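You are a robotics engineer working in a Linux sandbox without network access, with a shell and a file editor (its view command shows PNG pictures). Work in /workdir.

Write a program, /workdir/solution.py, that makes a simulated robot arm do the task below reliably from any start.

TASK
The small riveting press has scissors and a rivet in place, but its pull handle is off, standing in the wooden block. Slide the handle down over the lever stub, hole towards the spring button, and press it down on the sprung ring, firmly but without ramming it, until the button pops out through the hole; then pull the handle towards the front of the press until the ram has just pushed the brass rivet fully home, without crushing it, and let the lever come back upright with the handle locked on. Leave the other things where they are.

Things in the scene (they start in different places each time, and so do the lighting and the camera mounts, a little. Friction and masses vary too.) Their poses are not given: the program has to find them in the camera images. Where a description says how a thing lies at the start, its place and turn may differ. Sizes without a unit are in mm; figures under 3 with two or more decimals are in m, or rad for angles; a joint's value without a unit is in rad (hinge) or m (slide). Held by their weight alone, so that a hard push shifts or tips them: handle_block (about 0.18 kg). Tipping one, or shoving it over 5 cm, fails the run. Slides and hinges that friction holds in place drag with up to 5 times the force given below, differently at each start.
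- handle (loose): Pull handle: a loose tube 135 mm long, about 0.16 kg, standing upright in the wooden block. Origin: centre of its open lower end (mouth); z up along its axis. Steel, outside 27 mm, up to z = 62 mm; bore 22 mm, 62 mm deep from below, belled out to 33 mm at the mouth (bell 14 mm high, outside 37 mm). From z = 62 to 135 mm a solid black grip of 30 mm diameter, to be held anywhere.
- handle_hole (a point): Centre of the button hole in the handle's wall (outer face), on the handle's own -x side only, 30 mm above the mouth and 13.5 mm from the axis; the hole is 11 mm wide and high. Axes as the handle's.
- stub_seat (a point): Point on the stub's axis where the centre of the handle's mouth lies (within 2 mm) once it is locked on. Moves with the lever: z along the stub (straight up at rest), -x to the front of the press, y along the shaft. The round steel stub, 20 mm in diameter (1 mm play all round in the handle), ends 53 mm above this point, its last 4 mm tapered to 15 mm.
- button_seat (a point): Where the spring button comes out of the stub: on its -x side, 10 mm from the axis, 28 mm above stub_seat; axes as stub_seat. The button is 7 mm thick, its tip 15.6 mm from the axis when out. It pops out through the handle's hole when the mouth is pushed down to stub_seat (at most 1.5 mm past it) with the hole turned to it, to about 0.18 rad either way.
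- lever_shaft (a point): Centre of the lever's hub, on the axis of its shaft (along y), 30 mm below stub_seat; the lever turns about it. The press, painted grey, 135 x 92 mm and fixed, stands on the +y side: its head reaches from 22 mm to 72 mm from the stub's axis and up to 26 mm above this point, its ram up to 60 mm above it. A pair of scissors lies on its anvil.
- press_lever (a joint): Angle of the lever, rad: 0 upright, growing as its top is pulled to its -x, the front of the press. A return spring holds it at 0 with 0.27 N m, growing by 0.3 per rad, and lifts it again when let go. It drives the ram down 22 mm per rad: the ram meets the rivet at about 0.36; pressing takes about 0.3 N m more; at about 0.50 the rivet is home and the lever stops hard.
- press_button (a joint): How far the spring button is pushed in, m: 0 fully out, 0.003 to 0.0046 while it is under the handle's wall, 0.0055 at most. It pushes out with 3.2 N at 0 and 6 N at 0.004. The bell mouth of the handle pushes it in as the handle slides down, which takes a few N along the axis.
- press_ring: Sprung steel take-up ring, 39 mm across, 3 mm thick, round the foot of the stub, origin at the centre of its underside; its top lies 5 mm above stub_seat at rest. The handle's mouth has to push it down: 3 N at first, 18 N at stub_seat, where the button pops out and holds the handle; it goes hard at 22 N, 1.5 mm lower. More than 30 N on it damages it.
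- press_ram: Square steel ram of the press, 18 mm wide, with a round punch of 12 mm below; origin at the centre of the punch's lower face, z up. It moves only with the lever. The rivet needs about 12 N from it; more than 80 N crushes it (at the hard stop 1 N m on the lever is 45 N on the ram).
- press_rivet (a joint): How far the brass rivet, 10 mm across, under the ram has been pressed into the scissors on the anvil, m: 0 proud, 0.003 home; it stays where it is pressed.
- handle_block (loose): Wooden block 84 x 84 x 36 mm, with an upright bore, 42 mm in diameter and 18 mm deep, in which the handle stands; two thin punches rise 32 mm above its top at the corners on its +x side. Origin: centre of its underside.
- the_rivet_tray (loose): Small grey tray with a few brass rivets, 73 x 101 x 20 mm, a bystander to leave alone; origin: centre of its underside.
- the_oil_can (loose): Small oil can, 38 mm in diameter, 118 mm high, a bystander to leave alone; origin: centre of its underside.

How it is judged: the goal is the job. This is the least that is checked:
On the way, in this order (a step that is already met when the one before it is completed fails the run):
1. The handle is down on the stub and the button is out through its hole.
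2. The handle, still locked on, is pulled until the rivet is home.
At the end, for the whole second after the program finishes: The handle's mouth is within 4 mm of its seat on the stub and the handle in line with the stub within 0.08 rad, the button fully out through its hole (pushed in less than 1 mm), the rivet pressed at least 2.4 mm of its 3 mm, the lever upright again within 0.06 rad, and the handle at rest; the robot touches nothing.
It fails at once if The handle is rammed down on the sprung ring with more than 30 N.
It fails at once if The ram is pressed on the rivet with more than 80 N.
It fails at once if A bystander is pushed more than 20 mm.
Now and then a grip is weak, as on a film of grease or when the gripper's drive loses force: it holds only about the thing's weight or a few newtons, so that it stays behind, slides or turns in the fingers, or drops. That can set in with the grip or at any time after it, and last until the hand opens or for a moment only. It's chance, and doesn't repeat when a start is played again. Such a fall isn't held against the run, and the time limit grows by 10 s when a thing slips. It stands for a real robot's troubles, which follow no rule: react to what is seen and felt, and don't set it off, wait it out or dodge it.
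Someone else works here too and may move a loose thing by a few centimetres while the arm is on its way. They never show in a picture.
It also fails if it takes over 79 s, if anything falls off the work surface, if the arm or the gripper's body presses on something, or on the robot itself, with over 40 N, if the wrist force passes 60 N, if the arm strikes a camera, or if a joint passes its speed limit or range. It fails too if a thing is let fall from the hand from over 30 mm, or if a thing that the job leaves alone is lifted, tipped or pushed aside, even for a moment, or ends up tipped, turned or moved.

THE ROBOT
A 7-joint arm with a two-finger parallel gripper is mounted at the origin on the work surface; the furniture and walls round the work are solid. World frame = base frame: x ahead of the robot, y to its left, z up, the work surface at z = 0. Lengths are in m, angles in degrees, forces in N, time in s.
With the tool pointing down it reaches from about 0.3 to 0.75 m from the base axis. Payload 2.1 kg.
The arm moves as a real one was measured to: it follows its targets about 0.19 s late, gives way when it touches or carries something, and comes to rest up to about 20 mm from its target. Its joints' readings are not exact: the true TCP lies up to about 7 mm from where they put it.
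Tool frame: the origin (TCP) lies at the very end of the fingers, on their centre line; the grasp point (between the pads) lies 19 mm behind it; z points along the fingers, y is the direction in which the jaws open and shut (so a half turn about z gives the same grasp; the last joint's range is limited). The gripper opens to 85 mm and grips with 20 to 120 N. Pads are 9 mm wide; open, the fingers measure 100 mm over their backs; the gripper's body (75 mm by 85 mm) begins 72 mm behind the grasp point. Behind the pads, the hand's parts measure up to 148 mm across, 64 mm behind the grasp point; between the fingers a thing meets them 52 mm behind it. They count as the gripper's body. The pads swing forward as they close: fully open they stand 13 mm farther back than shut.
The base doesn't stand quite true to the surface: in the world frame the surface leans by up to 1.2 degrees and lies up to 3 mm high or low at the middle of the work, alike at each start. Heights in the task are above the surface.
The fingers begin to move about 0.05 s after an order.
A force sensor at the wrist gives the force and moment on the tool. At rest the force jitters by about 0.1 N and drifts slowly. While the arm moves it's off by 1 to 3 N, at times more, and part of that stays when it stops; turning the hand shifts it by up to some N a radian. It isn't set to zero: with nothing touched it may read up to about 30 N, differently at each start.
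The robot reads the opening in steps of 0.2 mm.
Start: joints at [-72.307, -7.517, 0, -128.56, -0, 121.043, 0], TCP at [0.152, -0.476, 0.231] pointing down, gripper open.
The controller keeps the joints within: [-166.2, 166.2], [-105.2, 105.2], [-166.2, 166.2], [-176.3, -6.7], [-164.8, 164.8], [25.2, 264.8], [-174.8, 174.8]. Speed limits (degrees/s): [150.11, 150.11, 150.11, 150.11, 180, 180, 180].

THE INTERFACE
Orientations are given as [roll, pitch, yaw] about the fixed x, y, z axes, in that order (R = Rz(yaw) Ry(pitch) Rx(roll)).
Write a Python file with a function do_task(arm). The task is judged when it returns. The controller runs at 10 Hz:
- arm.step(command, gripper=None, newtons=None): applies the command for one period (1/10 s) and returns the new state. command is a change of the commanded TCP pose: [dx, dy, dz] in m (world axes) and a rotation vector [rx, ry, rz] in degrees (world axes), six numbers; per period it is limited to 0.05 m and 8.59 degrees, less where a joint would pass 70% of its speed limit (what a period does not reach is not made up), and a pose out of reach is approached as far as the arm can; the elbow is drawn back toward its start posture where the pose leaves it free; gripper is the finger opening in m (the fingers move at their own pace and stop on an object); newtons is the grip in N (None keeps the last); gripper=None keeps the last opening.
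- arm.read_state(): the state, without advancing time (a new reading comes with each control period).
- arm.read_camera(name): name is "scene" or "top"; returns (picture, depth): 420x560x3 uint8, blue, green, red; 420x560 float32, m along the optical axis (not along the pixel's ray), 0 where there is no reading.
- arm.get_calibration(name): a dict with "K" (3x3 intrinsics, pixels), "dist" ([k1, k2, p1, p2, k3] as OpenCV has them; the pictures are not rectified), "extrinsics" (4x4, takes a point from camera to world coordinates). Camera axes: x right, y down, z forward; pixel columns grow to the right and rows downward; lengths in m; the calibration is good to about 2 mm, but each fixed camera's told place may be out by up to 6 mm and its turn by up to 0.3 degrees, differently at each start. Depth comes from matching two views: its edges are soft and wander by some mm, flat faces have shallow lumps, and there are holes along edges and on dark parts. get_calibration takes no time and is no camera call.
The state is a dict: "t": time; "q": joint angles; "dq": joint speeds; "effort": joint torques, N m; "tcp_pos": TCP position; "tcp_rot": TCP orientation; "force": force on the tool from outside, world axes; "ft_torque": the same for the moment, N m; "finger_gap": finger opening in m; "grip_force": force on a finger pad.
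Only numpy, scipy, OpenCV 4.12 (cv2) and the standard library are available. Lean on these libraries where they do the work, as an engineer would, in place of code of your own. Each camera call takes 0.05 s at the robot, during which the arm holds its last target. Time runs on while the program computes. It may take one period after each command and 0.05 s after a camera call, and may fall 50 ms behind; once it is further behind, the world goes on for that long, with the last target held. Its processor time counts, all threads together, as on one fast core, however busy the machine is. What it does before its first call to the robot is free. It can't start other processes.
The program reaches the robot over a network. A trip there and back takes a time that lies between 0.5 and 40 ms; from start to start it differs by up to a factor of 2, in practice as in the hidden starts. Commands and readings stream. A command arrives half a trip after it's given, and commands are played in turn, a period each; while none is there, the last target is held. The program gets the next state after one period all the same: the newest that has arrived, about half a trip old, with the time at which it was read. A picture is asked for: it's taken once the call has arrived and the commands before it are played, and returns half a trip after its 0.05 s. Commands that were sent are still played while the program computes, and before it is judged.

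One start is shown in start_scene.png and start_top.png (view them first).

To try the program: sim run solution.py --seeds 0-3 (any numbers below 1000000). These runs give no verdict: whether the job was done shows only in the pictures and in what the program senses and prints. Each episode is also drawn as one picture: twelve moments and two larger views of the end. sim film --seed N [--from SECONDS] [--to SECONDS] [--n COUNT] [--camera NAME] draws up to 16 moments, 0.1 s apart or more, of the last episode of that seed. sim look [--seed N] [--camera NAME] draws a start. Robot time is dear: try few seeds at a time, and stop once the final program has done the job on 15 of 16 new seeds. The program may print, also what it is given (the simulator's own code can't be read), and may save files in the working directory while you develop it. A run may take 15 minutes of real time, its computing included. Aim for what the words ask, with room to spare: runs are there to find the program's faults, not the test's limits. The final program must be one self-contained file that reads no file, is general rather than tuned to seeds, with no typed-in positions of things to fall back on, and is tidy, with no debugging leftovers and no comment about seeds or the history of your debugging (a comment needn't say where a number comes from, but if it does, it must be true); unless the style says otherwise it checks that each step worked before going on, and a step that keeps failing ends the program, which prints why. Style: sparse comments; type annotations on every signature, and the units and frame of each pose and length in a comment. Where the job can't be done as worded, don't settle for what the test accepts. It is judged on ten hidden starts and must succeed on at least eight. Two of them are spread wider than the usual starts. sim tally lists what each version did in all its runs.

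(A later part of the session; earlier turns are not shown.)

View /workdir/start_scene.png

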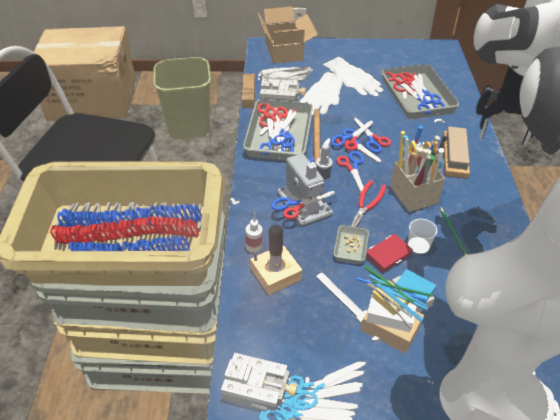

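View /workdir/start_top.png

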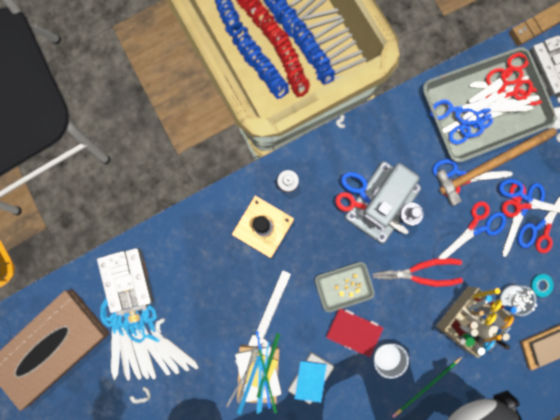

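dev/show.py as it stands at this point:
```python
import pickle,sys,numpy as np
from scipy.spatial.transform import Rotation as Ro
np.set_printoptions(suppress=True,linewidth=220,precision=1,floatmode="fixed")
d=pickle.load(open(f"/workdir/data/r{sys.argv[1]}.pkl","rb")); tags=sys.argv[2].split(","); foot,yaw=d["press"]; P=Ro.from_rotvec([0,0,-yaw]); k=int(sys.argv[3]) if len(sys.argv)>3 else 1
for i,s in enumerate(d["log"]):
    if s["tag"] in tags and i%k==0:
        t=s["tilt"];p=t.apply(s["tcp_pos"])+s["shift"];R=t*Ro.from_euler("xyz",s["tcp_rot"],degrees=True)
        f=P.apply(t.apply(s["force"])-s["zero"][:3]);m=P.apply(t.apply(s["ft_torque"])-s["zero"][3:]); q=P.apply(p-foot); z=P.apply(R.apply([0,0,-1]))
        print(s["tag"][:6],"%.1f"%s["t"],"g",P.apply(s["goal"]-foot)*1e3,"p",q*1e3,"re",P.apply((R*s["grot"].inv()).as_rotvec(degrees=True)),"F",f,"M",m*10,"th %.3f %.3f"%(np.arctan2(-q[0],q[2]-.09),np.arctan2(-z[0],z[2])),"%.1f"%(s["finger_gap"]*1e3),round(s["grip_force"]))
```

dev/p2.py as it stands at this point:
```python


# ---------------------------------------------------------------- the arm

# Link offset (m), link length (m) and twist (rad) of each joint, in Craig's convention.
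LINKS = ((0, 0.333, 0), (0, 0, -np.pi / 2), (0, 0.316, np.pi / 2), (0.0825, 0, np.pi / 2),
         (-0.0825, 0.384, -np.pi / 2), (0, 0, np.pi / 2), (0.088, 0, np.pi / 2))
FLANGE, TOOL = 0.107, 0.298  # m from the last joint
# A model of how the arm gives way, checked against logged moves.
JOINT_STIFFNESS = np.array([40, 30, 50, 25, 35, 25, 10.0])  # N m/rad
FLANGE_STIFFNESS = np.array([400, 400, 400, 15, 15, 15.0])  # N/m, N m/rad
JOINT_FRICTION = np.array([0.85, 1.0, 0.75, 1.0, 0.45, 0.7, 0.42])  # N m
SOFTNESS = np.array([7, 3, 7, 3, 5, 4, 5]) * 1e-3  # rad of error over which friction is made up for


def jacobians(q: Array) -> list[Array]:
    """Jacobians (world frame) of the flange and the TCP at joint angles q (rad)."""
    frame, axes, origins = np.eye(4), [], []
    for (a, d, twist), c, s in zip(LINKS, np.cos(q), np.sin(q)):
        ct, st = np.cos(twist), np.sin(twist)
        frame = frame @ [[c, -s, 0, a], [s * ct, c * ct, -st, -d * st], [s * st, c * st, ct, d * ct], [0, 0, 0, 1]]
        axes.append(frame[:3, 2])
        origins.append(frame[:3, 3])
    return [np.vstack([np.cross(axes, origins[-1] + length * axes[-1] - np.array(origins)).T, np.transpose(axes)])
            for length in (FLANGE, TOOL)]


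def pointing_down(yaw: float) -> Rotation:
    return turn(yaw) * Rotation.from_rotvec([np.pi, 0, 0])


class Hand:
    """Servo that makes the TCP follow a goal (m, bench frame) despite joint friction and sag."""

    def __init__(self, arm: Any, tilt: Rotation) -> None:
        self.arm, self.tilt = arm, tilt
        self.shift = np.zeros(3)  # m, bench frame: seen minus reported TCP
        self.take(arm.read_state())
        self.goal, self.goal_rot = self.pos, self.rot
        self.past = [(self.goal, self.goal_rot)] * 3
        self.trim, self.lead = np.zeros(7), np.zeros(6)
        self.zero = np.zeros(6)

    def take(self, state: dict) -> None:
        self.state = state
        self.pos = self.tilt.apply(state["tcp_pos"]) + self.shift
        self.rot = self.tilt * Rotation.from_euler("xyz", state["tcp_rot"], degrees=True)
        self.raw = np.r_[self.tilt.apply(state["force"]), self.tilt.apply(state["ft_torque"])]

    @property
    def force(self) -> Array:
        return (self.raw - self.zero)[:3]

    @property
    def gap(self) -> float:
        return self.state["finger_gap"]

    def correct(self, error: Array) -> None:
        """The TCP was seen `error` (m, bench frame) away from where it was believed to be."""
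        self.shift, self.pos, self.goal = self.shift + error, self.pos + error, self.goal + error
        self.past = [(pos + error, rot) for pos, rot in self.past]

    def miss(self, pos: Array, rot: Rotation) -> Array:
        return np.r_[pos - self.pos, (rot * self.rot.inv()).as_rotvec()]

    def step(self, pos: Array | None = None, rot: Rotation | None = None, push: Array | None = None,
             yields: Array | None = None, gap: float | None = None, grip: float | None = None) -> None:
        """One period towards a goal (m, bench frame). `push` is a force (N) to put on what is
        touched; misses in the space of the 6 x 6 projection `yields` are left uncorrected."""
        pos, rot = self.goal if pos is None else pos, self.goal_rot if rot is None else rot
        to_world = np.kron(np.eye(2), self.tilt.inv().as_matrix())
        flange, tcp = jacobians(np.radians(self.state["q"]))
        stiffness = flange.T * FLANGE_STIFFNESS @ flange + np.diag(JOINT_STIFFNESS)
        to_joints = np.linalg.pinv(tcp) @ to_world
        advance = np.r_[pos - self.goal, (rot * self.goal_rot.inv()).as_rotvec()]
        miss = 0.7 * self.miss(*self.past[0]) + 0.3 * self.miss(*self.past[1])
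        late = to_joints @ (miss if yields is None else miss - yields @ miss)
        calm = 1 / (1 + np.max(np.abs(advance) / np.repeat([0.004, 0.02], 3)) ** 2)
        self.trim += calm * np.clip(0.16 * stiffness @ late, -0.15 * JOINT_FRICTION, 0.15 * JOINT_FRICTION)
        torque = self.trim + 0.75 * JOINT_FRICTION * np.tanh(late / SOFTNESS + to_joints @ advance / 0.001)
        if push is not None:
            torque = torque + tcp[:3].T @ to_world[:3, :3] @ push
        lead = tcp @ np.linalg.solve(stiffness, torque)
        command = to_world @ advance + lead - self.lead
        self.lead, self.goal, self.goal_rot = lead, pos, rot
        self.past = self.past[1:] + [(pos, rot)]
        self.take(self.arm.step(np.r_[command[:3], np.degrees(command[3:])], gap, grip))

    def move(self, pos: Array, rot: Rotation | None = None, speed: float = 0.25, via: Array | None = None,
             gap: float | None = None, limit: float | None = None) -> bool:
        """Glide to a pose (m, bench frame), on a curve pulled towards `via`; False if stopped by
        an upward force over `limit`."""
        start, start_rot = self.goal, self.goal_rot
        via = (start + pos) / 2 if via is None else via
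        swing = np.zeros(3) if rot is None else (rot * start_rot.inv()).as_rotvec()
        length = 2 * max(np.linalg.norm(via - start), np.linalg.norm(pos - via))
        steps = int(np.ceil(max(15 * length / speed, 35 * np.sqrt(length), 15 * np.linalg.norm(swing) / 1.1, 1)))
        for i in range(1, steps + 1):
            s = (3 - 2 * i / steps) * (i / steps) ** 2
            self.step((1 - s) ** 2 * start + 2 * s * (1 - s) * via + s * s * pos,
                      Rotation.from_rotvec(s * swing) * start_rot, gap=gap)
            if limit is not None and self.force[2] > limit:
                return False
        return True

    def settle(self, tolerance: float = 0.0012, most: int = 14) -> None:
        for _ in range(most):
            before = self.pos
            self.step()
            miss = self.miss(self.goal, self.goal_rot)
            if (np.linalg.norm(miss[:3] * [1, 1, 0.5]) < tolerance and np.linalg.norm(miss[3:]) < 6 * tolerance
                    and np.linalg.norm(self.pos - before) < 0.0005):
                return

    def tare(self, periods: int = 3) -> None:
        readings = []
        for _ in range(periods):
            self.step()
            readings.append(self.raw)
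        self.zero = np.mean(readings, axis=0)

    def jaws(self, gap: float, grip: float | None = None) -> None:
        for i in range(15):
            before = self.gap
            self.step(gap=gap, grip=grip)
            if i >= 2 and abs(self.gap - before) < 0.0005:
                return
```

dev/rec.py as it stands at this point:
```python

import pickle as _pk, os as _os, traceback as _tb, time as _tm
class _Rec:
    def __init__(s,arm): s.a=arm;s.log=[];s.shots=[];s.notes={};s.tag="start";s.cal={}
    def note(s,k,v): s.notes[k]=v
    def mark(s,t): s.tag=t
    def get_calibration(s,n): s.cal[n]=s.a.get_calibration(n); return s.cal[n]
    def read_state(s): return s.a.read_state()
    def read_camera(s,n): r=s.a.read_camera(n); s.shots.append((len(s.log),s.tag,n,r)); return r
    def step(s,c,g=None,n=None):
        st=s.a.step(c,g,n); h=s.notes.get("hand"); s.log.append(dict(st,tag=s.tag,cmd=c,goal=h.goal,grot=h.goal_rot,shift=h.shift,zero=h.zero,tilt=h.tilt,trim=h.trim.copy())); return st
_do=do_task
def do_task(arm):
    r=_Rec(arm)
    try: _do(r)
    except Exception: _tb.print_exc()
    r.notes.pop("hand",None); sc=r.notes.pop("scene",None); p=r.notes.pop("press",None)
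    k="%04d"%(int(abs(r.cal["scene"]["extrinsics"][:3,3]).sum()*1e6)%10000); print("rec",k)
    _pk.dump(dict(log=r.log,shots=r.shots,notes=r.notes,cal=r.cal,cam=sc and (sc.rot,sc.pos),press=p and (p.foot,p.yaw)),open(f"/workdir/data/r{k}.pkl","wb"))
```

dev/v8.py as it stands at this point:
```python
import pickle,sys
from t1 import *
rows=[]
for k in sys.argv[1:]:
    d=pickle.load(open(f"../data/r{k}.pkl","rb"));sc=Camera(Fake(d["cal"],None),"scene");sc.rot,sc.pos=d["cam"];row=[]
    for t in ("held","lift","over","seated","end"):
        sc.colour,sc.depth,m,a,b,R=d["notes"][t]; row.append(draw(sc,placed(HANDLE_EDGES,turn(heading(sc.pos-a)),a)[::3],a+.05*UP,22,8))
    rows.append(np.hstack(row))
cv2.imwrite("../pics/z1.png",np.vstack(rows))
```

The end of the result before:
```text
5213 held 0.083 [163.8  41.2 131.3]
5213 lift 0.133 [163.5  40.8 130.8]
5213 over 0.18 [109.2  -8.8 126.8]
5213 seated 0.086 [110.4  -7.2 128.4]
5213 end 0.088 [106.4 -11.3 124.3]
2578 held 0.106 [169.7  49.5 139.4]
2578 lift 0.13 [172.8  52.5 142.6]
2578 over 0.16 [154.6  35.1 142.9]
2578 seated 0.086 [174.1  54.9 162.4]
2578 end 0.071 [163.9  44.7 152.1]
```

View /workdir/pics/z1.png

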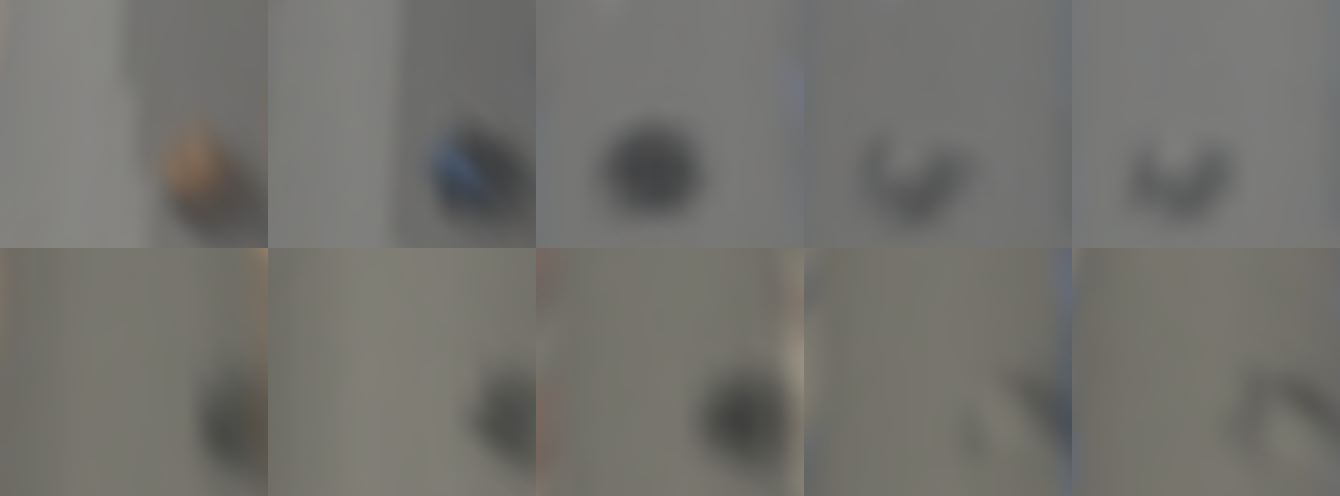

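```bash
cd /workdir/dev; python3 - <<'E'
s=open("p2.py").read()
s=s[:s.index("class Hand:")]+'''class Hand:
    """Servo that keeps the tool pointing down and on its goal despite joint friction and sag.

    A pose is [x, y, z, yaw] of the TCP: m and rad, bench frame.
    """

    def __init__(self, arm: Any, tilt: Rotation) -> None:
        self.arm, self.tilt = arm, tilt
        self.shift = np.zeros(3)  # m, bench frame: seen minus reported TCP
        self.take(arm.read_state())
        self.goal = np.r_[self.pos, heading(self.rot.apply([1, 0, 0]))]
        self.past = [self.goal] * 3
        self.trim, self.lead, self.zero = np.zeros(7), np.zeros(6), np.zeros(6)

    def take(self, state: dict) -> None:
        self.state, self.gap = state, state["finger_gap"]
        self.pos = self.tilt.apply(state["tcp_pos"]) + self.shift
        self.rot = self.tilt * Rotation.from_euler("xyz", state["tcp_rot"], degrees=True)
        self.raw = np.r_[self.tilt.apply(state["force"]), self.tilt.apply(state["ft_torque"])]

    @property
    def force(self) -> Array:
        return (self.raw - self.zero)[:3]

    @property
    def moment(self) -> Array:
        return (self.raw - self.zero)[3:]

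    def correct(self, error: Array) -> None:
        """The TCP was seen `error` (m, bench frame) away from where it was believed to be."""
        self.shift, self.pos, self.goal = self.shift + error, self.pos + error, self.goal + np.r_[error, 0]
        self.past = [pose + np.r_[error, 0] for pose in self.past]

    def miss(self, pose: Array) -> Array:
        return np.r_[pose[:3] - self.pos, (pointing_down(pose[3]) * self.rot.inv()).as_rotvec()]

    def step(self, pose: Array | None = None, yields: Array | None = None, push: float = 0.0,
             gap: float | None = None) -> None:
        """One period towards a pose. Along the unit vector `yields` (bench frame) the arm is left
        springy and pushes with `push` (N) on top."""
        pose = self.goal if pose is None else pose
        yields = np.zeros(6) if yields is None else np.r_[yields, 0, 0, 0]
        to_world = np.kron(np.eye(2), self.tilt.inv().as_matrix())
        flange, tcp = jacobians(np.radians(self.state["q"]))
        stiffness = flange.T * FLANGE_STIFFNESS @ flange + np.diag(JOINT_STIFFNESS)
        to_joints = np.linalg.pinv(tcp) @ to_world
        advance = np.insert(pose - self.goal, 3, [0, 0])
        miss = self.miss(0.7 * self.past[0] + 0.3 * self.past[1])  # the arm runs that late
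        late = to_joints @ (miss - yields * (yields @ miss))
        calm = 1 / (1 + np.max(np.abs(advance) / np.repeat([0.004, 0.02], 3)) ** 2)
        self.trim += calm * np.clip(0.16 * stiffness @ late, -0.15 * JOINT_FRICTION, 0.15 * JOINT_FRICTION)
        friction = 0.75 * JOINT_FRICTION * np.tanh(late / SOFTNESS + to_joints @ advance / 0.001)
        lead = tcp @ np.linalg.solve(stiffness, self.trim + friction + tcp.T @ to_world @ yields * push)
        command = to_world @ advance + lead - self.lead
        self.lead, self.goal, self.past = lead, pose, self.past[1:] + [pose]
        self.take(self.arm.step(np.r_[command[:3], np.degrees(command[3:])], gap, GRIP))

    def move(self, pos: Array, yaw: float | None = None, speed: float = 0.25, via: Array | None = None,
             gap: float | None = None, limit: float = np.inf) -> bool:
        """Glide to `pos`, on a curve drawn towards `via` (m, bench frame); False if a vertical
        force over `limit` (N) stopped it."""
        start = self.goal
        if yaw is not None:
            yaw = heading(pos) + np.clip(wrap(yaw - heading(pos)), -WRIST_RANGE, WRIST_RANGE)
        end = np.r_[pos, start[3] if yaw is None else yaw]
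        middle = (start + end) / 2 if via is None else np.r_[via, (start[3] + end[3]) / 2]
        length = 2 * max(np.linalg.norm((middle - start)[:3]), np.linalg.norm((end - middle)[:3]))
        steps = int(np.ceil(max(15 * length / speed, 35 * np.sqrt(length), 12.5 * abs(end[3] - start[3]), 1)))
        for i in range(1, steps + 1):
            s = (3 - 2 * i / steps) * (i / steps) ** 2
            self.step((1 - s) ** 2 * start + 2 * s * (1 - s) * middle + s * s * end, gap=gap)
            if abs(self.force[2]) > limit:
                self.step(np.r_[self.pos, self.goal[3]])
                return False
        return True

    def settle(self, tolerance: float = 0.0012) -> None:
        for _ in range(14):
            before = self.pos
            self.step()
            miss = self.miss(self.goal)
            if (np.linalg.norm(miss[:3] * [1, 1, 0.5]) < tolerance and np.linalg.norm(miss[3:]) < 6 * tolerance
                    and np.linalg.norm(self.pos - before) < 0.0005):
                return

    def tare(self) -> None:
        readings = []
        for _ in range(3):
            self.step()
            readings.append(self.raw)
        self.zero = np.mean(readings, axis=0)

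    def jaws(self, gap: float) -> None:
        for i in range(15):
            before = self.gap
            self.step(gap=gap)
            if i >= 2 and abs(self.gap - before) < 0.0005:
                return
'''
s=s.replace("\n\n\ndef jacobians","\nWRIST_RANGE = 2.9  # rad either way from the arm's heading\nGRIP = 80.0  # N\n\n\ndef jacobians")
open("p2.py","w").write(s)
E
cat > p3.py <<'E'


# ---------------------------------------------------------------- the job

HOLD = 0.085  # m, handle frame: where the fingertips hold it
OPEN = 0.066  # m between the jaws when they stand round the handle
TIP_RETREAT = 0.007  # m, tool frame: how far the fingertips then stand behind the TCP
SENSOR = 0.180  # m, tool frame: from the TCP back to the force sensor
CARRY_Z, READY_Z = 0.205, 0.186  # m, bench frame: height of the mouth
RING_FORCE = 24.0  # N
RAM_PER_TORQUE = 45.0  # N per N m


class Slipped(Exception):
    """The handle is not where the fingers should be holding it."""


class Job:
    def __init__(self, arm: Any) -> None:
        top, self.scene = Camera(arm, "top"), Camera(arm, "scene")
        top.look(3)
        self.scene.look(3)
        tilt = Rotation.concatenate([top.level(), self.scene.level()]).mean()
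        self.press = find_press(top, self.scene)
        block, self.hole = find_block(top)  # rad, bench frame: heading of the hole, a first guess
        self.stand = block + BORE_FLOOR * UP  # m, bench frame: the mouth while in the block
        self.hand = Hand(arm, tilt)
        self.length = HOLD  # m from the TCP down to the mouth
        self.push = 0.0  # N
        self.arm = arm; arm.note("hand",self.hand); arm.note("press",self.press); arm.note("scene",self.scene)  #DBG

    def say(self, text: str) -> None:
        print(f"{self.hand.state['t']:5.1f} s: {text}")

    @property
    def mouth(self) -> Array:
        """The held handle's mouth (m, bench frame)."""
        return self.hand.pos + self.hand.rot.apply(self.length * UP)

    def over_stub(self, mouth_z: float) -> Array:
        return self.press.foot + (mouth_z + self.length) * UP

    def check_held(self) -> None:
        if not 0.022 < self.hand.gap < 0.034:
            raise Slipped("the fingers have lost the handle")

    def find_stand(self) -> float:
        """Look for the handle in its block; returns how far (m) it is from where it was."""
        for _ in range(3):
            self.scene.look()
            rough = spot_grip(self.scene, self.stand)
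            seen = None if rough is None else see_handle(self.scene, rough, 6)
            if seen is not None:
                self.stand, before = seen[0], self.stand
                return float(np.linalg.norm(self.stand - before))
        raise Failure("the handle is not standing in its block")

    def find_fingers(self) -> None:
        """Hover over the handle with shut fingers and learn where the camera sees them."""
        hand = self.hand
        self.arm.mark("fingers")  #DBG
        self.find_stand()
        hand.move(hand.goal[:3] + 0.05 * UP, gap=0.0)
        view = heading(self.stand - self.scene.pos)
        hover = self.stand + (HANDLE_LENGTH + 0.045) * UP
        via = (hand.goal[:3] + hover) / 2 + 0.1 * UP
        for aside in (0.0, 0.03, -0.03):
            hand.move(hover + aside * radial(view + np.pi / 2), view, speed=0.4, via=None if aside else via)
            hand.settle(0.004)
            self.scene.look(3)
            hand.step()
            tip = see_fingers(self.scene, hand.pos, hand.rot)
            if tip is not None and np.linalg.norm(tip - hand.pos) < 0.03:
                self.say(f"fingers {(tip-hand.pos)*1e3} {self.scene.score:.2f}")  #DBG
                hand.correct(tip - hand.pos)
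                return
        raise Failure("the camera cannot make out the fingers")

    def pick(self) -> None:
        """Grip the handle with the jaws along the line of sight: the camera is sharpest across
        it, where the narrow pads need it."""
        hand = self.hand
        self.arm.mark("pick")  #DBG
        self.find_stand()
        for _ in range(5):
            yaw = heading(self.stand - self.scene.pos) + np.pi / 2
            hand.move(self.stand + (HANDLE_LENGTH + 0.025) * UP, yaw, gap=OPEN)
            hand.settle(0.003)
            if self.find_stand() > 0.005:
                self.say("the handle has been moved")
                continue
            hand.tare()
            if hand.move(self.stand + HOLD * UP, speed=0.1, limit=6.0):
                hand.settle()
                self.scene.look()
                seen = see_handle(self.scene, self.stand, 6)
                if seen is not None and np.linalg.norm(seen[0] - self.stand) < 0.004:
                    break
            self.say("the handle is not between the fingers")
            hand.move(np.r_[hand.goal[:2], self.stand[2] + HANDLE_LENGTH + 0.025])
        else:
            raise Failure("cannot get the fingers round the handle")
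        self.arm.mark("close")  #DBG
        hand.tare()
        hand.jaws(0.0)
        self.check_held()
        self.length = hand.pos[2] - BORE_FLOOR
        self.arm.mark("lift")  #DBG
        hand.move(hand.goal[:3] + 0.012 * UP)
        hand.settle(0.003)
        self.say(f"weight {hand.force}")  #DBG
        if hand.force[2] > -0.8:
            raise Slipped("the handle stays behind")
        hand.move(np.r_[hand.goal[:2], CARRY_Z + self.length])
        hand.settle(0.005)

    def see_held(self) -> Array:
        """Look at the held handle and take in any slip; returns its mouth (m, bench frame)."""
        self.check_held()
        self.scene.look()
        self.hand.step()
        seen = see_handle(self.scene, self.mouth, 18)
        self.check_held()
        if seen is None:
            raise Slipped("the handle is not seen in the fingers")
        level, deep = seen
        self.say(f"held {(level-self.mouth)*1e3} {(deep-self.mouth)*1e3} {self.scene.score:.2f}")  #DBG
        if abs(deep[2] - level[2]) < 0.005:
            return level
        self.say("the handle has slid in the fingers")
        self.length += level[2] - deep[2]
        return deep

    def aim(self) -> None:
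        """Bring the mouth over the stub with the hole turned to the button."""
        hand = self.hand
        self.arm.mark("aim")  #DBG
        seen = see_hole(self.scene, self.see_held())
        offset = (self.hole if seen is None else seen) - hand.goal[3]  # rad: the hole, from the tool's yaw
        self.say(f"hole prior {np.degrees(self.hole):.0f} seen {seen and np.degrees(seen)} {self.scene.dbg[2]:.3f}")  #DBG
        view = heading(self.scene.pos - self.press.foot)
        for _ in range(7):
            hand.move(self.over_stub(CARRY_Z), view - offset)
            hand.settle(0.003)
            mouth = self.see_held()
            seen = see_hole(self.scene, mouth)
            self.say(f"hole {seen and np.degrees(seen-view)} {self.scene.dbg[2]:.3f}")  #DBG
            if seen is None:
                offset += 1.4
                continue
            offset = seen - heading(hand.rot.apply([1, 0, 0]))
            if abs(wrap(seen - view)) < 0.5:
                break
        else:
            raise Failure("cannot find the hole in the handle")
        hand.correct(mouth - self.mouth)
        hand.move(self.over_stub(READY_Z), self.press.yaw + np.pi - offset)
        hand.settle()
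        hand.tare()

    def give(self) -> Array:
        """A pose change that gives way to side forces on the handle, read from the wrist moment."""
        side = np.cross(self.hand.moment, UP) / -(SENSOR + self.length)
        size = max(np.linalg.norm(side), 0.6)
        return np.r_[side / size * min(0.0002 * (size - 0.6), 0.001), 0.0]

    def bear(self, force: float, rate: float, twist: float = 0.0) -> None:
        """One period of pressing down with `force` (N), changing by at most `rate` (N)."""
        self.push += np.clip(0.22 * (force - self.hand.force[2]), -rate, rate)
        self.hand.step(self.hand.goal + self.give() + [0, 0, 0, twist], -UP, self.push)
        self.check_held()

    def ease(self) -> None:
        self.push = 0.0
        self.hand.step(np.r_[self.hand.goal[:2], self.hand.pos[2], self.hand.goal[3]], -UP)

    def slide_on(self) -> bool:
        """Lower the handle until it is just above the ring; False if it sticks on the way."""
        hand = self.hand
        self.arm.mark("insert")  #DBG
        for _ in range(70):
            if self.mouth[2] < SEAT_Z + 0.009 or hand.force[2] > 14:
                break
            hand.step(hand.goal + self.give() - [0, 0, 0.002, 0], -UP)
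            self.check_held()
        self.ease()
        return self.mouth[2] < SEAT_Z + 0.012

    def check_bearing(self, peak: float) -> None:
        force = self.hand.force[2]
        if force < max(peak - 9, 3 + 3000 * (SEAT_Z - self.mouth[2])):
            raise Slipped("the fingers slide down the handle")

    def press_down(self) -> None:
        self.arm.mark("press")  #DBG
        peak, firm = 0.0, 0
        for _ in range(45):
            self.bear(RING_FORCE + 0.5, 2.0)
            peak = max(peak, self.hand.force[2])
            self.check_bearing(peak)
            firm += self.hand.force[2] > RING_FORCE - 1
            if firm == 3:
                return

    def twist(self) -> None:
        """Turn the pressed handle to and fro until the hole's edge meets the button."""
        hand = self.hand
        self.arm.mark("twist")  #DBG
        start = hand.goal[3]
        for rate in [0.03] * 15 + [-0.03] * 30:
            self.bear(RING_FORCE - 1, 1.0, rate)
            self.check_bearing(RING_FORCE - 1)
            if -np.sign(rate) * hand.moment[2] > 0.7:
                start = hand.goal[3] - hand.miss(hand.goal)[5] - 4 * rate
                break
        steps = int(abs(start - hand.goal[3]) / 0.07) + 1
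        for rate in [(start - hand.goal[3]) / steps] * steps + [0.0] * 2:
            self.bear(RING_FORCE - 1, 1.0, rate)

    def locked(self) -> bool:
        """Ease off and tug: a locked handle stays down, a free one rises with the ring."""
        hand = self.hand
        self.arm.mark("test")  #DBG
        bottom = hand.pos[2]
        for _ in range(30):
            self.bear(-10.0, 4.0)
            if hand.force[2] < -6 or hand.pos[2] - bottom > 0.007:
                break
        rise, tension = hand.pos[2] - bottom, -hand.force[2]
        self.say(f"test rise {rise*1e3:.1f} tension {tension:.1f} bottom {(bottom-self.length)*1e3:.1f} xy {(hand.pos-self.press.foot)[:2]*1e3}")  #DBG
        self.ease()
        return tension > 6 and rise < 0.006

    def lock(self) -> bool:
        if not self.slide_on():
            self.say("the handle sticks on the stub")
            return False
        self.press_down()
        if self.locked():
            return True
        self.say("the button has not caught; turning the handle")
        self.press_down()
        self.twist()
        return self.locked()

    def pull(self) -> None:
        """Draw the lever forward with the rear finger. The jaws stay apart, so that no couple
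        passes through them and the wrist moment tells the torque on the lever."""
        hand, back = self.hand, radial(self.press.yaw)
        self.arm.mark("hook")  #DBG
        hand.jaws(OPEN)
        shaft = np.r_[hand.pos[:2], SHAFT_Z]  # m, bench frame
        radius = SEAT_Z - SHAFT_Z + HOLD + TIP_RETREAT  # m from the shaft to the fingertip
        centre = shaft + (radius - TIP_RETREAT) * UP
        hand.move(centre, hand.goal[3] + wrap(2 * (self.press.yaw + np.pi / 2 - hand.goal[3])) / 2)
        hand.settle(0.002)
        hand.tare()

        def follow(angle: float) -> None:
            along, forward = np.cos(angle) * UP - np.sin(angle) * back, -np.cos(angle) * back - np.sin(angle) * UP
            tip = shaft + radius * along - GRIP_RADIUS * forward
            hand.step(np.r_[tip - OPEN / 2 * back - TIP_RETREAT * UP, hand.goal[3]], forward)

        def feel() -> tuple[float, float]:
            tip = hand.pos + hand.gap / 2 * back + TIP_RETREAT * UP - shaft
            angle = np.arctan2(-tip @ back, tip[2]) + np.arcsin(GRIP_RADIUS / np.hypot(tip @ back, tip[2]))
            lift = hand.force[2]
            drag = -(hand.moment @ np.cross(UP, back) + hand.gap / 2 * lift) / (SENSOR - TIP_RETREAT)
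            return angle, tip[2] * drag - (tip @ back) * lift

        self.arm.mark("pull")  #DBG
        goal = (GRIP_RADIUS - OPEN / 2) / radius
        tr=[]
        for _ in range(130):
            angle, torque = feel()
            tr.append((goal,angle,torque))
            if torque > 1.65:
                break
            goal += 0.022 if angle < 0.27 else 0.007
            follow(goal)
        self.arm.mark("back")  #DBG
        for a in np.linspace(angle, (GRIP_RADIUS - OPEN / 2) / radius, 22):
            follow(a); tr.append((a,*feel()))
        self.arm.note("tr",np.array(tr))
        hand.move(centre)
        hand.settle(0.003)

    def run(self) -> None:
        self.find_fingers()
        self.pick()
        self.aim()
        if not self.lock():
            raise Failure("no lock")
        self.pull()
        self.hand.move(self.hand.goal[:3]+.08*UP); self.hand.settle(.005); self.scene.look(); self.say(f"{see_handle(self.scene,self.press.foot+SEAT_Z*UP,6)}")


def do_task(arm: Any) -> None:
    np.set_printoptions(suppress=True,precision=1,linewidth=200)  #DBG
    try:
        Job(arm).run()
    except Failure as failure:
        print(f"Stopped: {failure}")
E
sed -i 's/goal=h.goal,grot=h.goal_rot/goal=h.goal[:3],grot=pointing_down(h.goal[3])/' rec.py
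cat p1.py p2.py p3.py rec.py > proto.py; cd ..; sim run dev/proto.py --seeds 0,2,3
```

```text
seed 0: ran (42.72 s, 0.11 s of it while the program computed)
  peaks (forces smoothed over 0.04 s; joint_speed as a share of its limit): {'wrist_N': 22.33, 'joint_speed': 0.36}
  printed:
      5.7 s: fingers [-8.   0.6 -4.7] 0.63
     12.7 s: weight [ 0.7  0.1 -2.1]
     14.8 s: held [ 0.6  1.4 -0. ] [-0.1  2.4  1.4] 0.60
     14.8 s: hole prior -178 seen 165.34021274182885 0.134
     17.6 s: held [2.2 4.7 0. ] [ 3.8  1.6 -2.8] 0.52
     17.6 s: hole -4.168363679551904 0.178
     25.7 s: test rise 3.6 tension 6.7 bottom 118.7 xy [1.  0.8]
     41.2 s: (array([ 0.5, -0.2,  0.1]), array([ 0.5, -0.2,  0.1]))
    rec 5213
seed 2: ran (41.69 s, 0.1 s of it while the program computed)
  peaks (forces smoothed over 0.04 s; joint_speed as a share of its limit): {'wrist_N': 22.16, 'joint_speed': 0.38}
  printed:
      5.5 s: fingers [-5.3  9.7 -4.2] 0.72
     12.6 s: weight [ 0.1  0.  -1.7]
     14.6 s: held [-1.1  2.2 -0. ] [-1.1  2.2 -0. ] 0.73
     14.6 s: hole prior 162 seen 148.7220919752973 0.226
     17.3 s: held [0.6 7.9 0. ] [ 1.9  5.5 -2.2] 0.61
     17.3 s: hole -0.492802624874195 0.299
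     25.7 s: test rise 3.7 tension 6.8 bottom 118.3 xy [0.7 1. ]
     40.2 s: (array([ 0.5, -0.2,  0.1]), array([ 0.5, -0.2,  0.1]))
    rec 8781
seed 3: ran (43.52 s, 0.15 s of it while the program computed)
  peaks (forces smoothed over 0.04 s; joint_speed as a share of its limit): {'wrist_N': 22.44, 'joint_speed': 0.38}
  printed:
      5.3 s: fingers [ 0.2  4.6 -4.9] 0.66
     12.7 s: weight [ 0.2  0.  -2.1]
     14.7 s: held [0.3 2.6 0. ] [-0.3  3.6  1. ] 0.66
     14.7 s: hole prior -166 seen 183.41268016562233 0.041
     17.2 s: held [ 3.7  3.  -0. ] [3.2 3.8 0.7] 0.70
     17.2 s: hole 17.847765083077643 0.195
     26.1 s: test rise 3.8 tension 7.3 bottom 117.0 xy [ 2.5 -3.5]
     42.0 s: (array([ 0.6, -0.3,  0.1]), array([ 0.6, -0.3,  0.1]))
    rec 4344
seed 0 drawn, picture: /workdir/pics/film_12_0.png
seed 2 drawn, picture: /workdir/pics/film_12_2.png
seed 3 drawn, picture: /workdir/pics/film_12_3.png
3 run
```

```bash
cd /workdir/dev; cat > plot.py <<'E'
import pickle,sys,numpy as np,cv2
ims=[]
for k in sys.argv[1:]:
    d=pickle.load(open(f"../data/r{k}.pkl","rb"))
    if "tr" not in d["notes"]: continue
    tr=np.array(d["notes"]["tr"]); im=np.full((420,600,3),255,np.uint8)
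    f=lambda a,t:(int((a+.1)*800),int(380-t*170))
    for a in np.arange(0,.61,.1): cv2.line(im,f(a,-.2),f(a,2.2),(220,220,220)); cv2.putText(im,"%.1f"%a,f(a,-.15),0,.4,(0,0,0))
    for t in np.arange(0,2.1,.25): cv2.line(im,f(-.1,t),f(.65,t),(220,220,220)); cv2.putText(im,"%.2f"%t,f(-.1,t),0,.4,(0,0,0))
    cv2.line(im,f(0,.27),f(.36,.378),(0,180,0));cv2.line(im,f(.36,.678),f(.5,.72),(0,180,0))
    for i,(g,a,t) in enumerate(tr): cv2.circle(im,f(a,t),2,(0,0,255) if i<=np.argmax(tr[:,0]) else (255,0,0),-1)
    cv2.putText(im,k,(60,20),0,.6,(0,0,0)); ims.append(im)
while len(ims)%3: ims.append(ims[0]*0)
cv2.imwrite("../pics/z1.png",np.vstack([np.hstack(ims[i:i+3]) for i in range(0,len(ims),3)]))
E
python3 plot.py 5213 8781 4344; python3 show.py 8781 hook,pull,back 2|cut -c1-170;  python3 show.py 4344 insert,press 3|cut -c1-170
```

View /workdir/pics/z1.png

```text
hook 25.9 g [ -1.0   0.3 207.1] p [ -0.4   1.2 206.7] re [ 0.1  0.1 -0.0] F [-0.8 -0.4 -4.5] M [-1.9  3.3  0.2] th 0.003 -0.002 29.1 17
hook 26.1 g [ -1.0   0.3 207.1] p [  0.2   1.1 207.7] re [ 0.2 -0.1 -0.0] F [ 0.8 -0.7  1.8] M [-0.0  0.1  0.0] th -0.002 0.002 58.4 0
hook 26.3 g [ -1.0   0.3 207.1] p [  0.9   0.8 210.3] re [ 0.3 -0.3 -0.1] F [ 0.3 -0.8  1.2] M [-0.0  0.3 -0.0] th -0.007 0.006 65.9 0
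hook 26.5 g [ -0.5   0.4 206.6] p [  0.8   1.0 210.3] re [ 0.3 -0.3 -5.7] F [ 0.3 -0.4  1.3] M [ 0.1  0.2 -0.0] th -0.007 0.006 65.9 0
hook 26.7 g [  0.4   0.7 205.6] p [  1.2   0.0 210.3] re [  0.3  -0.3 -10.9] F [ 0.3 -0.1  0.7] M [-0.4  0.4 -0.1] th -0.010 0.006 65.9 0
hook 26.9 g [  0.9   0.8 205.0] p [  1.9  -1.6 210.0] re [ 0.4 -0.3 -6.8] F [-0.5 -0.7  0.7] M [-1.0  0.3 -0.1] th -0.015 0.005 65.9 0
hook 27.1 g [  0.9   0.8 205.0] p [  1.7  -2.0 208.7] re [ 0.3 -0.1 -0.8] F [-0.6 -0.7  1.0] M [-1.3  0.3 -0.1] th -0.015 0.003 65.9 0
hook 27.3 g [  0.9   0.8 205.0] p [  0.6   0.1 207.6] re [ 0.3 -0.0  0.5] F [-0.7 -0.7  1.7] M [-1.1  0.3 -0.2] th -0.005 0.001 65.9 0
hook 27.5 g [  0.9   0.8 205.0] p [  0.2   0.7 206.7] re [0.3 0.0 0.6] F [-0.4 -1.1  1.8] M [-1.3  0.3 -0.2] th -0.001 -0.001 65.9 0
hook 27.7 g [  0.9   0.8 205.0] p [  0.0   0.6 205.9] re [0.3 0.1 0.6] F [-0.3 -0.5  1.8] M [-1.3  0.3 -0.1] th -0.000 -0.002 65.9 0
pull 27.9 g [ -1.9   0.8 202.2] p [  0.1   0.6 205.5] re [0.2 0.1 0.6] F [-0.3  0.1  0.4] M [ 0.0  0.0 -0.0] th -0.001 -0.002 65.9 0
pull 28.1 g [ -7.2   0.8 203.4] p [  0.6   1.6 204.3] re [ 0.4 -0.1  0.6] F [-0.3  0.1  0.5] M [-0.0 -0.2  0.1] th -0.005 0.002 65.9 0
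pull 28.3 g [-12.5   0.8 204.4] p [ -2.9   2.3 201.2] re [0.3 0.1 0.6] F [-0.2 -0.3 -0.4] M [ 0.1  0.0 -0.1] th 0.026 -0.002 65.9 0
pull 28.5 g [-17.9   0.8 205.1] p [ -7.7   2.3 201.8] re [0.3 0.2 0.4] F [ 0.3  0.4 -0.5] M [-0.1 -0.1 -0.1] th 0.069 -0.003 65.9 0
pull 28.7 g [-23.3   0.8 205.6] p [-13.2   2.0 204.0] re [0.3 0.2 0.3] F [ 1.0  0.6 -0.3] M [-0.0  0.0 -0.1] th 0.115 -0.003 65.9 0
pull 28.9 g [-28.7   0.8 205.9] p [-18.9   1.9 205.6] re [0.3 0.1 0.1] F [-0.8  0.1 -0.1] M [ 0.0  0.0 -0.1] th 0.162 -0.002 65.9 0
pull 29.1 g [-34.1   0.8 205.9] p [-21.3   2.1 205.7] re [ 0.4 -0.3  0.1] F [ 2.5  0.3 -1.0] M [ 0.5 -5.5 -0.1] th 0.182 0.006 65.9 1
pull 29.3 g [-39.5   0.8 205.7] p [-25.5   2.1 206.1] re [ 0.4 -0.3  0.0] F [ 2.0  0.3 -1.3] M [ 0.6 -6.1 -0.0] th 0.216 0.006 65.9 1
pull 29.5 g [-44.9   0.8 205.3] p [-31.0   2.1 206.4] re [ 0.3 -0.2  0.0] F [ 2.3  0.9 -0.5] M [ 0.9 -6.3  0.1] th 0.260 0.004 65.9 1
pull 29.7 g [-50.2   0.8 204.6] p [-36.6   2.1 206.6] re [ 0.3 -0.1  0.0] F [ 1.7  0.4 -0.6] M [ 1.5 -6.5  0.1] th 0.304 0.002 65.9 1
pull 29.9 g [-55.6   0.8 203.7] p [-42.2   2.0 206.6] re [ 0.2 -0.0  0.0] F [ 2.0  0.2 -1.6] M [ 1.6 -6.4  0.1] th 0.348 0.001 65.9 1
pull 30.1 g [-60.9   0.8 202.5] p [-46.4   2.1 206.1] re [ 0.3 -0.3  0.0] F [ 2.6  0.6 -0.7] M [ 1.6 -6.7  0.2] th 0.380 0.005 65.9 1
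pull 30.3 g [-66.1   0.8 201.1] p [-51.9   2.0 205.7] re [ 0.2 -0.3  0.0] F [ 2.9  0.8 -0.8] M [ 2.6 -7.3  0.2] th 0.422 0.005 65.9 1
pull 30.5 g [-67.7   0.8 200.6] p [-57.5   1.8 205.1] re [ 0.1 -0.1  0.1] F [ 2.1  1.2 -1.0] M [ 3.5 -6.8  0.2] th 0.463 0.002 65.9 1
pull 30.7 g [-69.4   0.8 200.1] p [-60.3   1.5 204.8] re [ 0.1 -0.0  0.2] F [ 2.0  1.3 -0.8] M [ 4.8 -6.8  0.4] th 0.484 0.000 65.9 1
pull 30.9 g [-71.0   0.8 199.6] p [-61.3   1.6 204.4] re [ 0.1 -0.1  0.2] F [ 2.4  1.4 -0.1] M [ 4.0 -6.3  0.5] th 0.492 0.003 65.9 1
pull 31.1 g [-72.6   0.8 199.0] p [-62.6   1.6 204.2] re [ 0.2 -0.2  0.1] F [ 2.6  1.4 -0.1] M [ 4.6 -6.6  0.4] th 0.502 0.004 65.9 1
pull 31.3 g [-74.3   0.8 198.5] p [-64.0   1.6 203.8] re [ 0.1 -0.2  0.1] F [2.3 1.5 0.6] M [ 4.1 -6.3  0.5] th 0.512 0.003 65.9 1
pull 31.5 g [-75.9   0.8 197.9] p [-65.5   1.6 203.6] re [ 0.1 -0.1  0.1] F [2.2 2.0 0.3] M [ 4.7 -6.4  0.5] th 0.523 0.002 65.9 1
pull 31.7 g [-77.5   0.8 197.2] p [-66.5   1.7 203.4] re [ 0.1 -0.1  0.1] F [3.1 1.9 0.3] M [ 4.8 -9.3  0.4] th 0.530 0.003 65.9 2
pull 31.9 g [-79.1   0.8 196.6] p [-66.7   1.7 203.3] re [ 0.2 -0.3  0.1] F [3.3 2.2 0.1] M [  5.1 -11.4   0.5] th 0.532 0.005 65.9 2
pull 32.1 g [-80.7   0.8 195.9] p [-66.9   1.7 203.2] re [ 0.2 -0.3  0.1] F [4.1 1.8 0.3] M [  4.8 -12.3   0.4] th 0.534 0.005 65.9 2
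pull 32.3 g [-82.2   0.8 195.2] p [-67.5   1.7 203.1] re [ 0.2 -0.3  0.0] F [4.1 2.3 0.7] M [  4.8 -12.4   0.4] th 0.538 0.005 65.9 2
pull 32.5 g [-83.8   0.8 194.5] p [-69.2   1.6 202.7] re [ 0.1 -0.2  0.0] F [4.1 1.3 0.7] M [  5.3 -12.8   0.4] th 0.551 0.003 65.9 2
pull 32.7 g [-85.4   0.8 193.8] p [-71.3   1.6 202.3] re [ 0.1 -0.1  0.1] F [4.1 2.1 0.6] M [  5.9 -13.0   0.6] th 0.566 0.002 65.9 2
pull 32.9 g [-86.9   0.8 193.0] p [-73.2   1.6 201.8] re [ 0.1 -0.1  0.0] F [3.9 1.8 0.3] M [  5.8 -12.8   0.5] th 0.580 0.001 65.9 2
pull 33.1 g [-88.4   0.8 192.2] p [-74.1   1.7 201.4] re [ 0.1 -0.2  0.0] F [3.9 2.0 1.0] M [  5.7 -12.4   0.4] th 0.587 0.004 65.9 2
pull 33.3 g [-90.0   0.8 191.4] p [-75.7   1.6 201.0] re [ 0.1 -0.2  0.1] F [4.0 2.0 0.6] M [  6.0 -12.5   0.6] th 0.599 0.004 65.9 2
pull 33.5 g [-91.5   0.8 190.6] p [-77.0   1.6 200.6] re [ 0.1 -0.2  0.0] F [3.9 2.1 1.4] M [  6.0 -12.4   0.5] th 0.608 0.003 65.9 2
pull 33.7 g [-93.0   0.8 189.8] p [-78.6   1.6 200.2] re [ 0.1 -0.1  0.0] F [4.3 2.0 1.7] M [  6.6 -12.4   0.6] th 0.620 0.002 65.9 2
pull 33.9 g [-94.5   0.8 188.9] p [-80.4   1.5 199.6] re [ 0.0 -0.1  0.1] F [4.0 1.8 1.3] M [  6.7 -12.2   0.7] th 0.633 0.001 65.9 2
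pull 34.1 g [-95.9   0.8 188.0] p [-81.4   1.6 199.1] re [ 0.1 -0.2  0.0] F [4.1 3.0 1.9] M [  6.8 -12.2   0.6] th 0.641 0.004 65.9 2
pull 34.3 g [-97.4   0.8 187.1] p [-83.0   1.6 198.6] re [ 0.1 -0.2  0.0] F [4.0 2.9 1.8] M [  6.9 -11.8   0.7] th 0.653 0.003 65.9 2
pull 34.5 g [-98.9   0.8 186.2] p [-83.9   1.5 198.4] re [ 0.1 -0.1  0.1] F [4.7 2.9 1.7] M [  7.1 -14.4   0.7] th 0.659 0.003 65.9 3
pull 34.7 g [-100.3    0.8  185.3] p [-84.0   1.5 198.2] re [ 0.1 -0.3  0.0] F [4.9 2.5 1.8] M [  7.2 -15.3   0.6] th 0.660 0.005 65.9 3
pull 34.9 g [-101.7    0.8  184.3] p [-84.4   1.4 198.2] re [ 0.1 -0.3  0.0] F [5.5 2.2 2.1] M [  6.7 -16.8   0.5] th 0.662 0.005 65.9 3
pull 35.1 g [-103.1    0.8  183.3] p [-85.2   1.1 198.2] re [ 0.1 -0.3  0.0] F [6.0 2.4 2.1] M [  6.8 -18.6   0.6] th 0.667 0.005 65.9 3
pull 35.3 g [-104.5    0.8  182.3] p [-85.6   1.0 198.1] re [ 0.1 -0.3 -0.0] F [7.0 2.6 2.4] M [  7.0 -21.1   0.6] th 0.669 0.005 65.9 4
pull 35.5 g [-105.9    0.8  181.3] p [-86.6   0.8 198.1] re [ 0.1 -0.3 -0.1] F [6.5 2.0 2.6] M [  5.8 -20.7   0.5] th 0.675 0.005 65.9 4
pull 35.7 g [-107.3    0.8  180.2] p [-88.2   0.4 198.1] re [ 0.1 -0.3 -0.0] F [6.6 2.4 2.9] M [  5.6 -20.6   0.4] th 0.684 0.004 65.9 4
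pull 35.9 g [-108.6    0.8  179.2] p [-88.6   0.4 198.1] re [ 0.1 -0.3 -0.0] F [7.2 2.5 3.5] M [  5.3 -22.3   0.4] th 0.687 0.004 65.9 4
pull 36.1 g [-110.0    0.8  178.1] p [-88.8   0.6 198.0] re [ 0.1 -0.3 -0.1] F [7.1 2.2 3.8] M [  4.9 -23.7   0.3] th 0.688 0.005 65.9 4
back 36.3 g [-82.1   0.8 195.3] p [-87.4   0.0 199.0] re [ 0.0 -0.4 -0.1] F [ 1.3  2.9 -0.2] M [ 6.8 -7.5  0.7] th 0.676 0.007 65.9 1
back 36.5 g [-74.2   0.8 198.5] p [-80.1  -3.6 203.6] re [-0.3  0.4 -0.7] F [0.9 1.2 0.7] M [ 4.5 -4.0  0.5] th 0.614 -0.008 65.9 1
back 36.7 g [-66.2   0.8 201.1] p [-69.5  -2.9 206.6] re [-0.2  0.3 -0.8] F [0.8 0.5 2.1] M [ 0.2 -3.1 -0.0] th 0.538 -0.005 65.9 1
back 36.9 g [-58.0   0.8 203.2] p [-60.2  -2.5 208.8] re [-0.0 -0.1 -0.8] F [ 1.0 -0.7  2.0] M [-1.1 -3.5 -0.2] th 0.469 0.002 65.9 1
back 37.1 g [-49.6   0.8 204.7] p [-53.9  -2.7 210.4] re [-0.2  0.2 -0.6] F [1.7 0.7 1.5] M [-0.9 -4.2 -0.1] th 0.421 -0.003 65.9 1
back 37.3 g [-41.2   0.8 205.6] p [-46.0  -2.4 211.3] re [-0.2  0.2 -0.5] F [1.1 0.1 1.9] M [-1.4 -4.0 -0.1] th 0.362 -0.004 65.9 1
back 37.5 g [-32.8   0.8 205.9] p [-36.7  -2.1 211.1] re [-0.1  0.0 -0.4] F [ 0.9 -0.2  1.9] M [-1.7 -4.5 -0.3] th 0.294 -0.001 65.9 1
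back 37.7 g [-24.3   0.8 205.7] p [-27.6  -1.7 210.4] re [-0.1 -0.1 -0.3] F [ 1.0 -0.9  1.6] M [-2.1 -4.5 -0.3] th 0.226 0.002 65.9 1
back 37.9 g [-15.9   0.8 204.8] p [-20.8  -1.3 207.6] re [-0.2  0.0 -0.2] F [-0.8 -0.2  0.8] M [ 0.1 -0.3 -0.1] th 0.175 -0.001 65.9 0
back 38.1 g [ -7.6   0.8 203.4] p [-15.7  -0.3 203.4] re [-0.4  0.5 -0.0] F [ 0.2 -0.0 -0.3] M [ 0.2 -0.1 -0.1] th 0.137 -0.009 65.9 0
back 38.3 g [  0.7   0.8 201.5] p [ -7.0  -0.0 201.3] re [-0.4  0.4  0.0] F [-1.2 -0.8 -0.3] M [ 0.2 -0.2 -0.1] th 0.063 -0.007 65.9 0
back 38.5 g [  0.8   0.8 204.1] p [  0.4  -0.4 199.9] re [-0.4  0.3 -0.0] F [ 0.4  0.3 -0.8] M [ 0.2 -0.8 -0.1] th -0.003 -0.005 65.9 0
back 38.7 g [  0.9   0.8 205.0] p [ -0.4  -0.7 201.9] re [-0.5  0.6 -0.0] F [-0.3 -0.1 -0.1] M [ 0.2 -0.1 -0.0] th 0.003 -0.011 65.9 0
back 38.9 g [  0.9   0.8 205.0] p [  0.4  -0.4 202.9] re [-0.5  0.5 -0.0] F [-0.5  0.4 -0.1] M [ 0.2 -0.0  0.0] th -0.004 -0.009 65.9 0
back 39.1 g [  0.9   0.8 213.3] p [  0.6  -0.3 203.1] re [-0.5  0.5 -0.0] F [-0.3  0.5 -0.9] M [ 0.2  0.2 -0.0] th -0.005 -0.008 65.9 0
back 39.3 g [  0.9   0.8 233.2] p [  2.1   0.5 210.5] re [-0.5  0.6 -0.0] F [ 0.2 -0.2 -0.8] M [ 0.2 -0.1 -0.0] th -0.017 -0.010 65.9 0
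back 39.5 g [  0.9   0.8 256.8] p [  3.4   1.5 229.6] re [-0.5  0.6  0.0] F [-0.1  0.1 -0.0] M [ 0.2 -0.1  0.0] th -0.025 -0.011 65.9 0
back 39.7 g [  0.9   0.8 276.7] p [  3.4   1.5 254.8] re [-0.4  0.6 -0.0] F [ 0.6  0.4 -0.5] M [ 0.1 -0.1  0.0] th -0.021 -0.010 65.9 0
back 39.9 g [  0.9   0.8 285.0] p [  3.2   1.4 276.7] re [-0.3  0.4 -0.0] F [-0.8 -0.9  0.5] M [ 0.2 -0.1 -0.0] th -0.017 -0.007 65.9 0
back 40.1 g [  0.9   0.8 285.0] p [  3.0   1.3 285.7] re [-0.2  0.1 -0.0] F [-0.4  0.3 -0.1] M [ 0.1 -0.1 -0.0] th -0.015 -0.002 65.9 0
insert 19.6 g [  0.0   0.0 269.0] p [  0.5   0.3 270.5] re [ 0.1  0.1 -0.0] F [ 0.5  0.3 -0.2] M [0.0 0.0 0.1] th -0.003 -0.002 27.7 79
insert 19.9 g [  0.0   0.0 263.0] p [  1.2   0.5 267.0] re [ 0.1 -0.2 -0.0] F [ 0.7  0.2 -0.2] M [ 0.1  0.1 -0.0] th -0.007 0.003 27.7 79
insert 20.1 g [  0.0   0.0 257.0] p [  0.2   0.4 260.6] re [ 0.1 -0.1  0.0] F [-0.2 -0.6 -0.5] M [ 0.0  0.1 -0.1] th -0.001 0.002 27.7 79
insert 20.4 g [  0.0   0.0 251.0] p [ -0.6   0.3 255.2] re [ 0.1 -0.1  0.0] F [-0.0 -0.1 -0.4] M [0.0 0.2 0.0] th 0.003 0.001 27.7 79
insert 20.8 g [  0.0   0.0 245.0] p [ -1.1   0.1 250.0] re [ 0.0 -0.1  0.1] F [ 0.1 -0.7  0.3] M [-0.7 -0.7 -0.0] th 0.007 0.002 27.7 79
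insert 21.1 g [  0.0  -0.0 239.0] p [ -0.1  -0.7 245.9] re [ 0.0 -0.3  0.0] F [ 0.2 -0.2 -0.0] M [-1.5 -1.3 -0.0] th 0.001 0.005 27.7 79
insert 21.4 g [  0.2  -0.2 233.0] p [  1.7  -1.3 240.6] re [-0.0 -0.4  0.0] F [ 0.9 -0.4  0.2] M [-2.9 -3.4  0.0] th -0.011 0.007 27.7 79
insert 21.6 g [  0.8  -0.6 227.0] p [  1.9  -1.6 234.1] re [-0.0 -0.4  0.0] F [ 1.3 -0.6 -0.0] M [-2.7 -4.5  0.0] th -0.013 0.007 27.7 79
insert 21.9 g [  1.4  -1.0 221.0] p [  2.2  -1.6 228.4] re [-0.0 -0.2  0.0] F [ 0.9 -0.9  2.3] M [-2.8 -2.8  0.0] th -0.016 0.004 27.7 79
insert 22.2 g [  1.7  -1.3 215.0] p [  2.2  -1.6 226.8] re [-0.0 -0.3  0.0] F [ 0.5 -0.4  3.0] M [-2.4 -2.1  0.1] th -0.016 0.005 27.7 79
insert 22.6 g [  2.0  -1.6 209.0] p [  2.2  -1.6 222.7] re [-0.0 -0.3  0.0] F [ 1.1 -0.7  4.0] M [-2.3 -1.6  0.1] th -0.016 0.005 27.7 79
insert 22.9 g [  2.2  -1.8 203.0] p [  2.3  -1.6 215.9] re [ 0.0 -0.1  0.0] F [ 1.5 -0.2  1.7] M [-1.9 -3.2 -0.0] th -0.018 0.002 27.7 79
press 23.1 g [  2.3  -1.9 212.0] p [  2.6  -1.6 209.5] re [-0.0 -0.0  0.0] F [0.6 0.1 0.9] M [-1.8 -0.6  0.1] th -0.021 0.001 27.7 79
press 23.4 g [  2.3  -2.0 212.0] p [  2.4  -1.6 209.6] re [0.0 0.0 0.0] F [0.9 0.3 2.4] M [-1.5 -3.3  0.1] th -0.020 -0.000 27.7 79
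press 23.8 g [  2.8  -2.2 212.0] p [  2.1  -1.7 208.2] re [0.0 0.1 0.0] F [2.0 0.3 8.0] M [-1.2 -7.3 -0.1] th -0.018 -0.003 27.7 79
press 24.1 g [  4.3  -2.4 212.0] p [  2.1  -1.7 205.9] re [0.0 0.3 0.0] F [ 1.9  0.7 13.7] M [-1.0 -6.2  0.1] th -0.018 -0.006 27.7 80
press 24.4 g [  4.9  -2.5 212.0] p [  2.4  -1.7 203.7] re [0.0 0.5 0.0] F [ 0.4  0.6 18.0] M [-0.0 -3.5  0.1] th -0.021 -0.008 27.7 80
press 24.6 g [  5.5  -2.5 212.0] p [  2.3  -1.7 202.2] re [0.0 0.6 0.0] F [ 1.1  0.7 22.1] M [ 0.4 -3.8 -0.1] th -0.020 -0.010 27.7 80
press 24.9 g [  5.8  -2.4 212.0] p [  2.4  -1.7 202.0] re [ 0.0  0.6 -0.0] F [ 0.1  0.7 23.8] M [ 0.9 -1.4  0.0] th -0.021 -0.010 27.7 81
```

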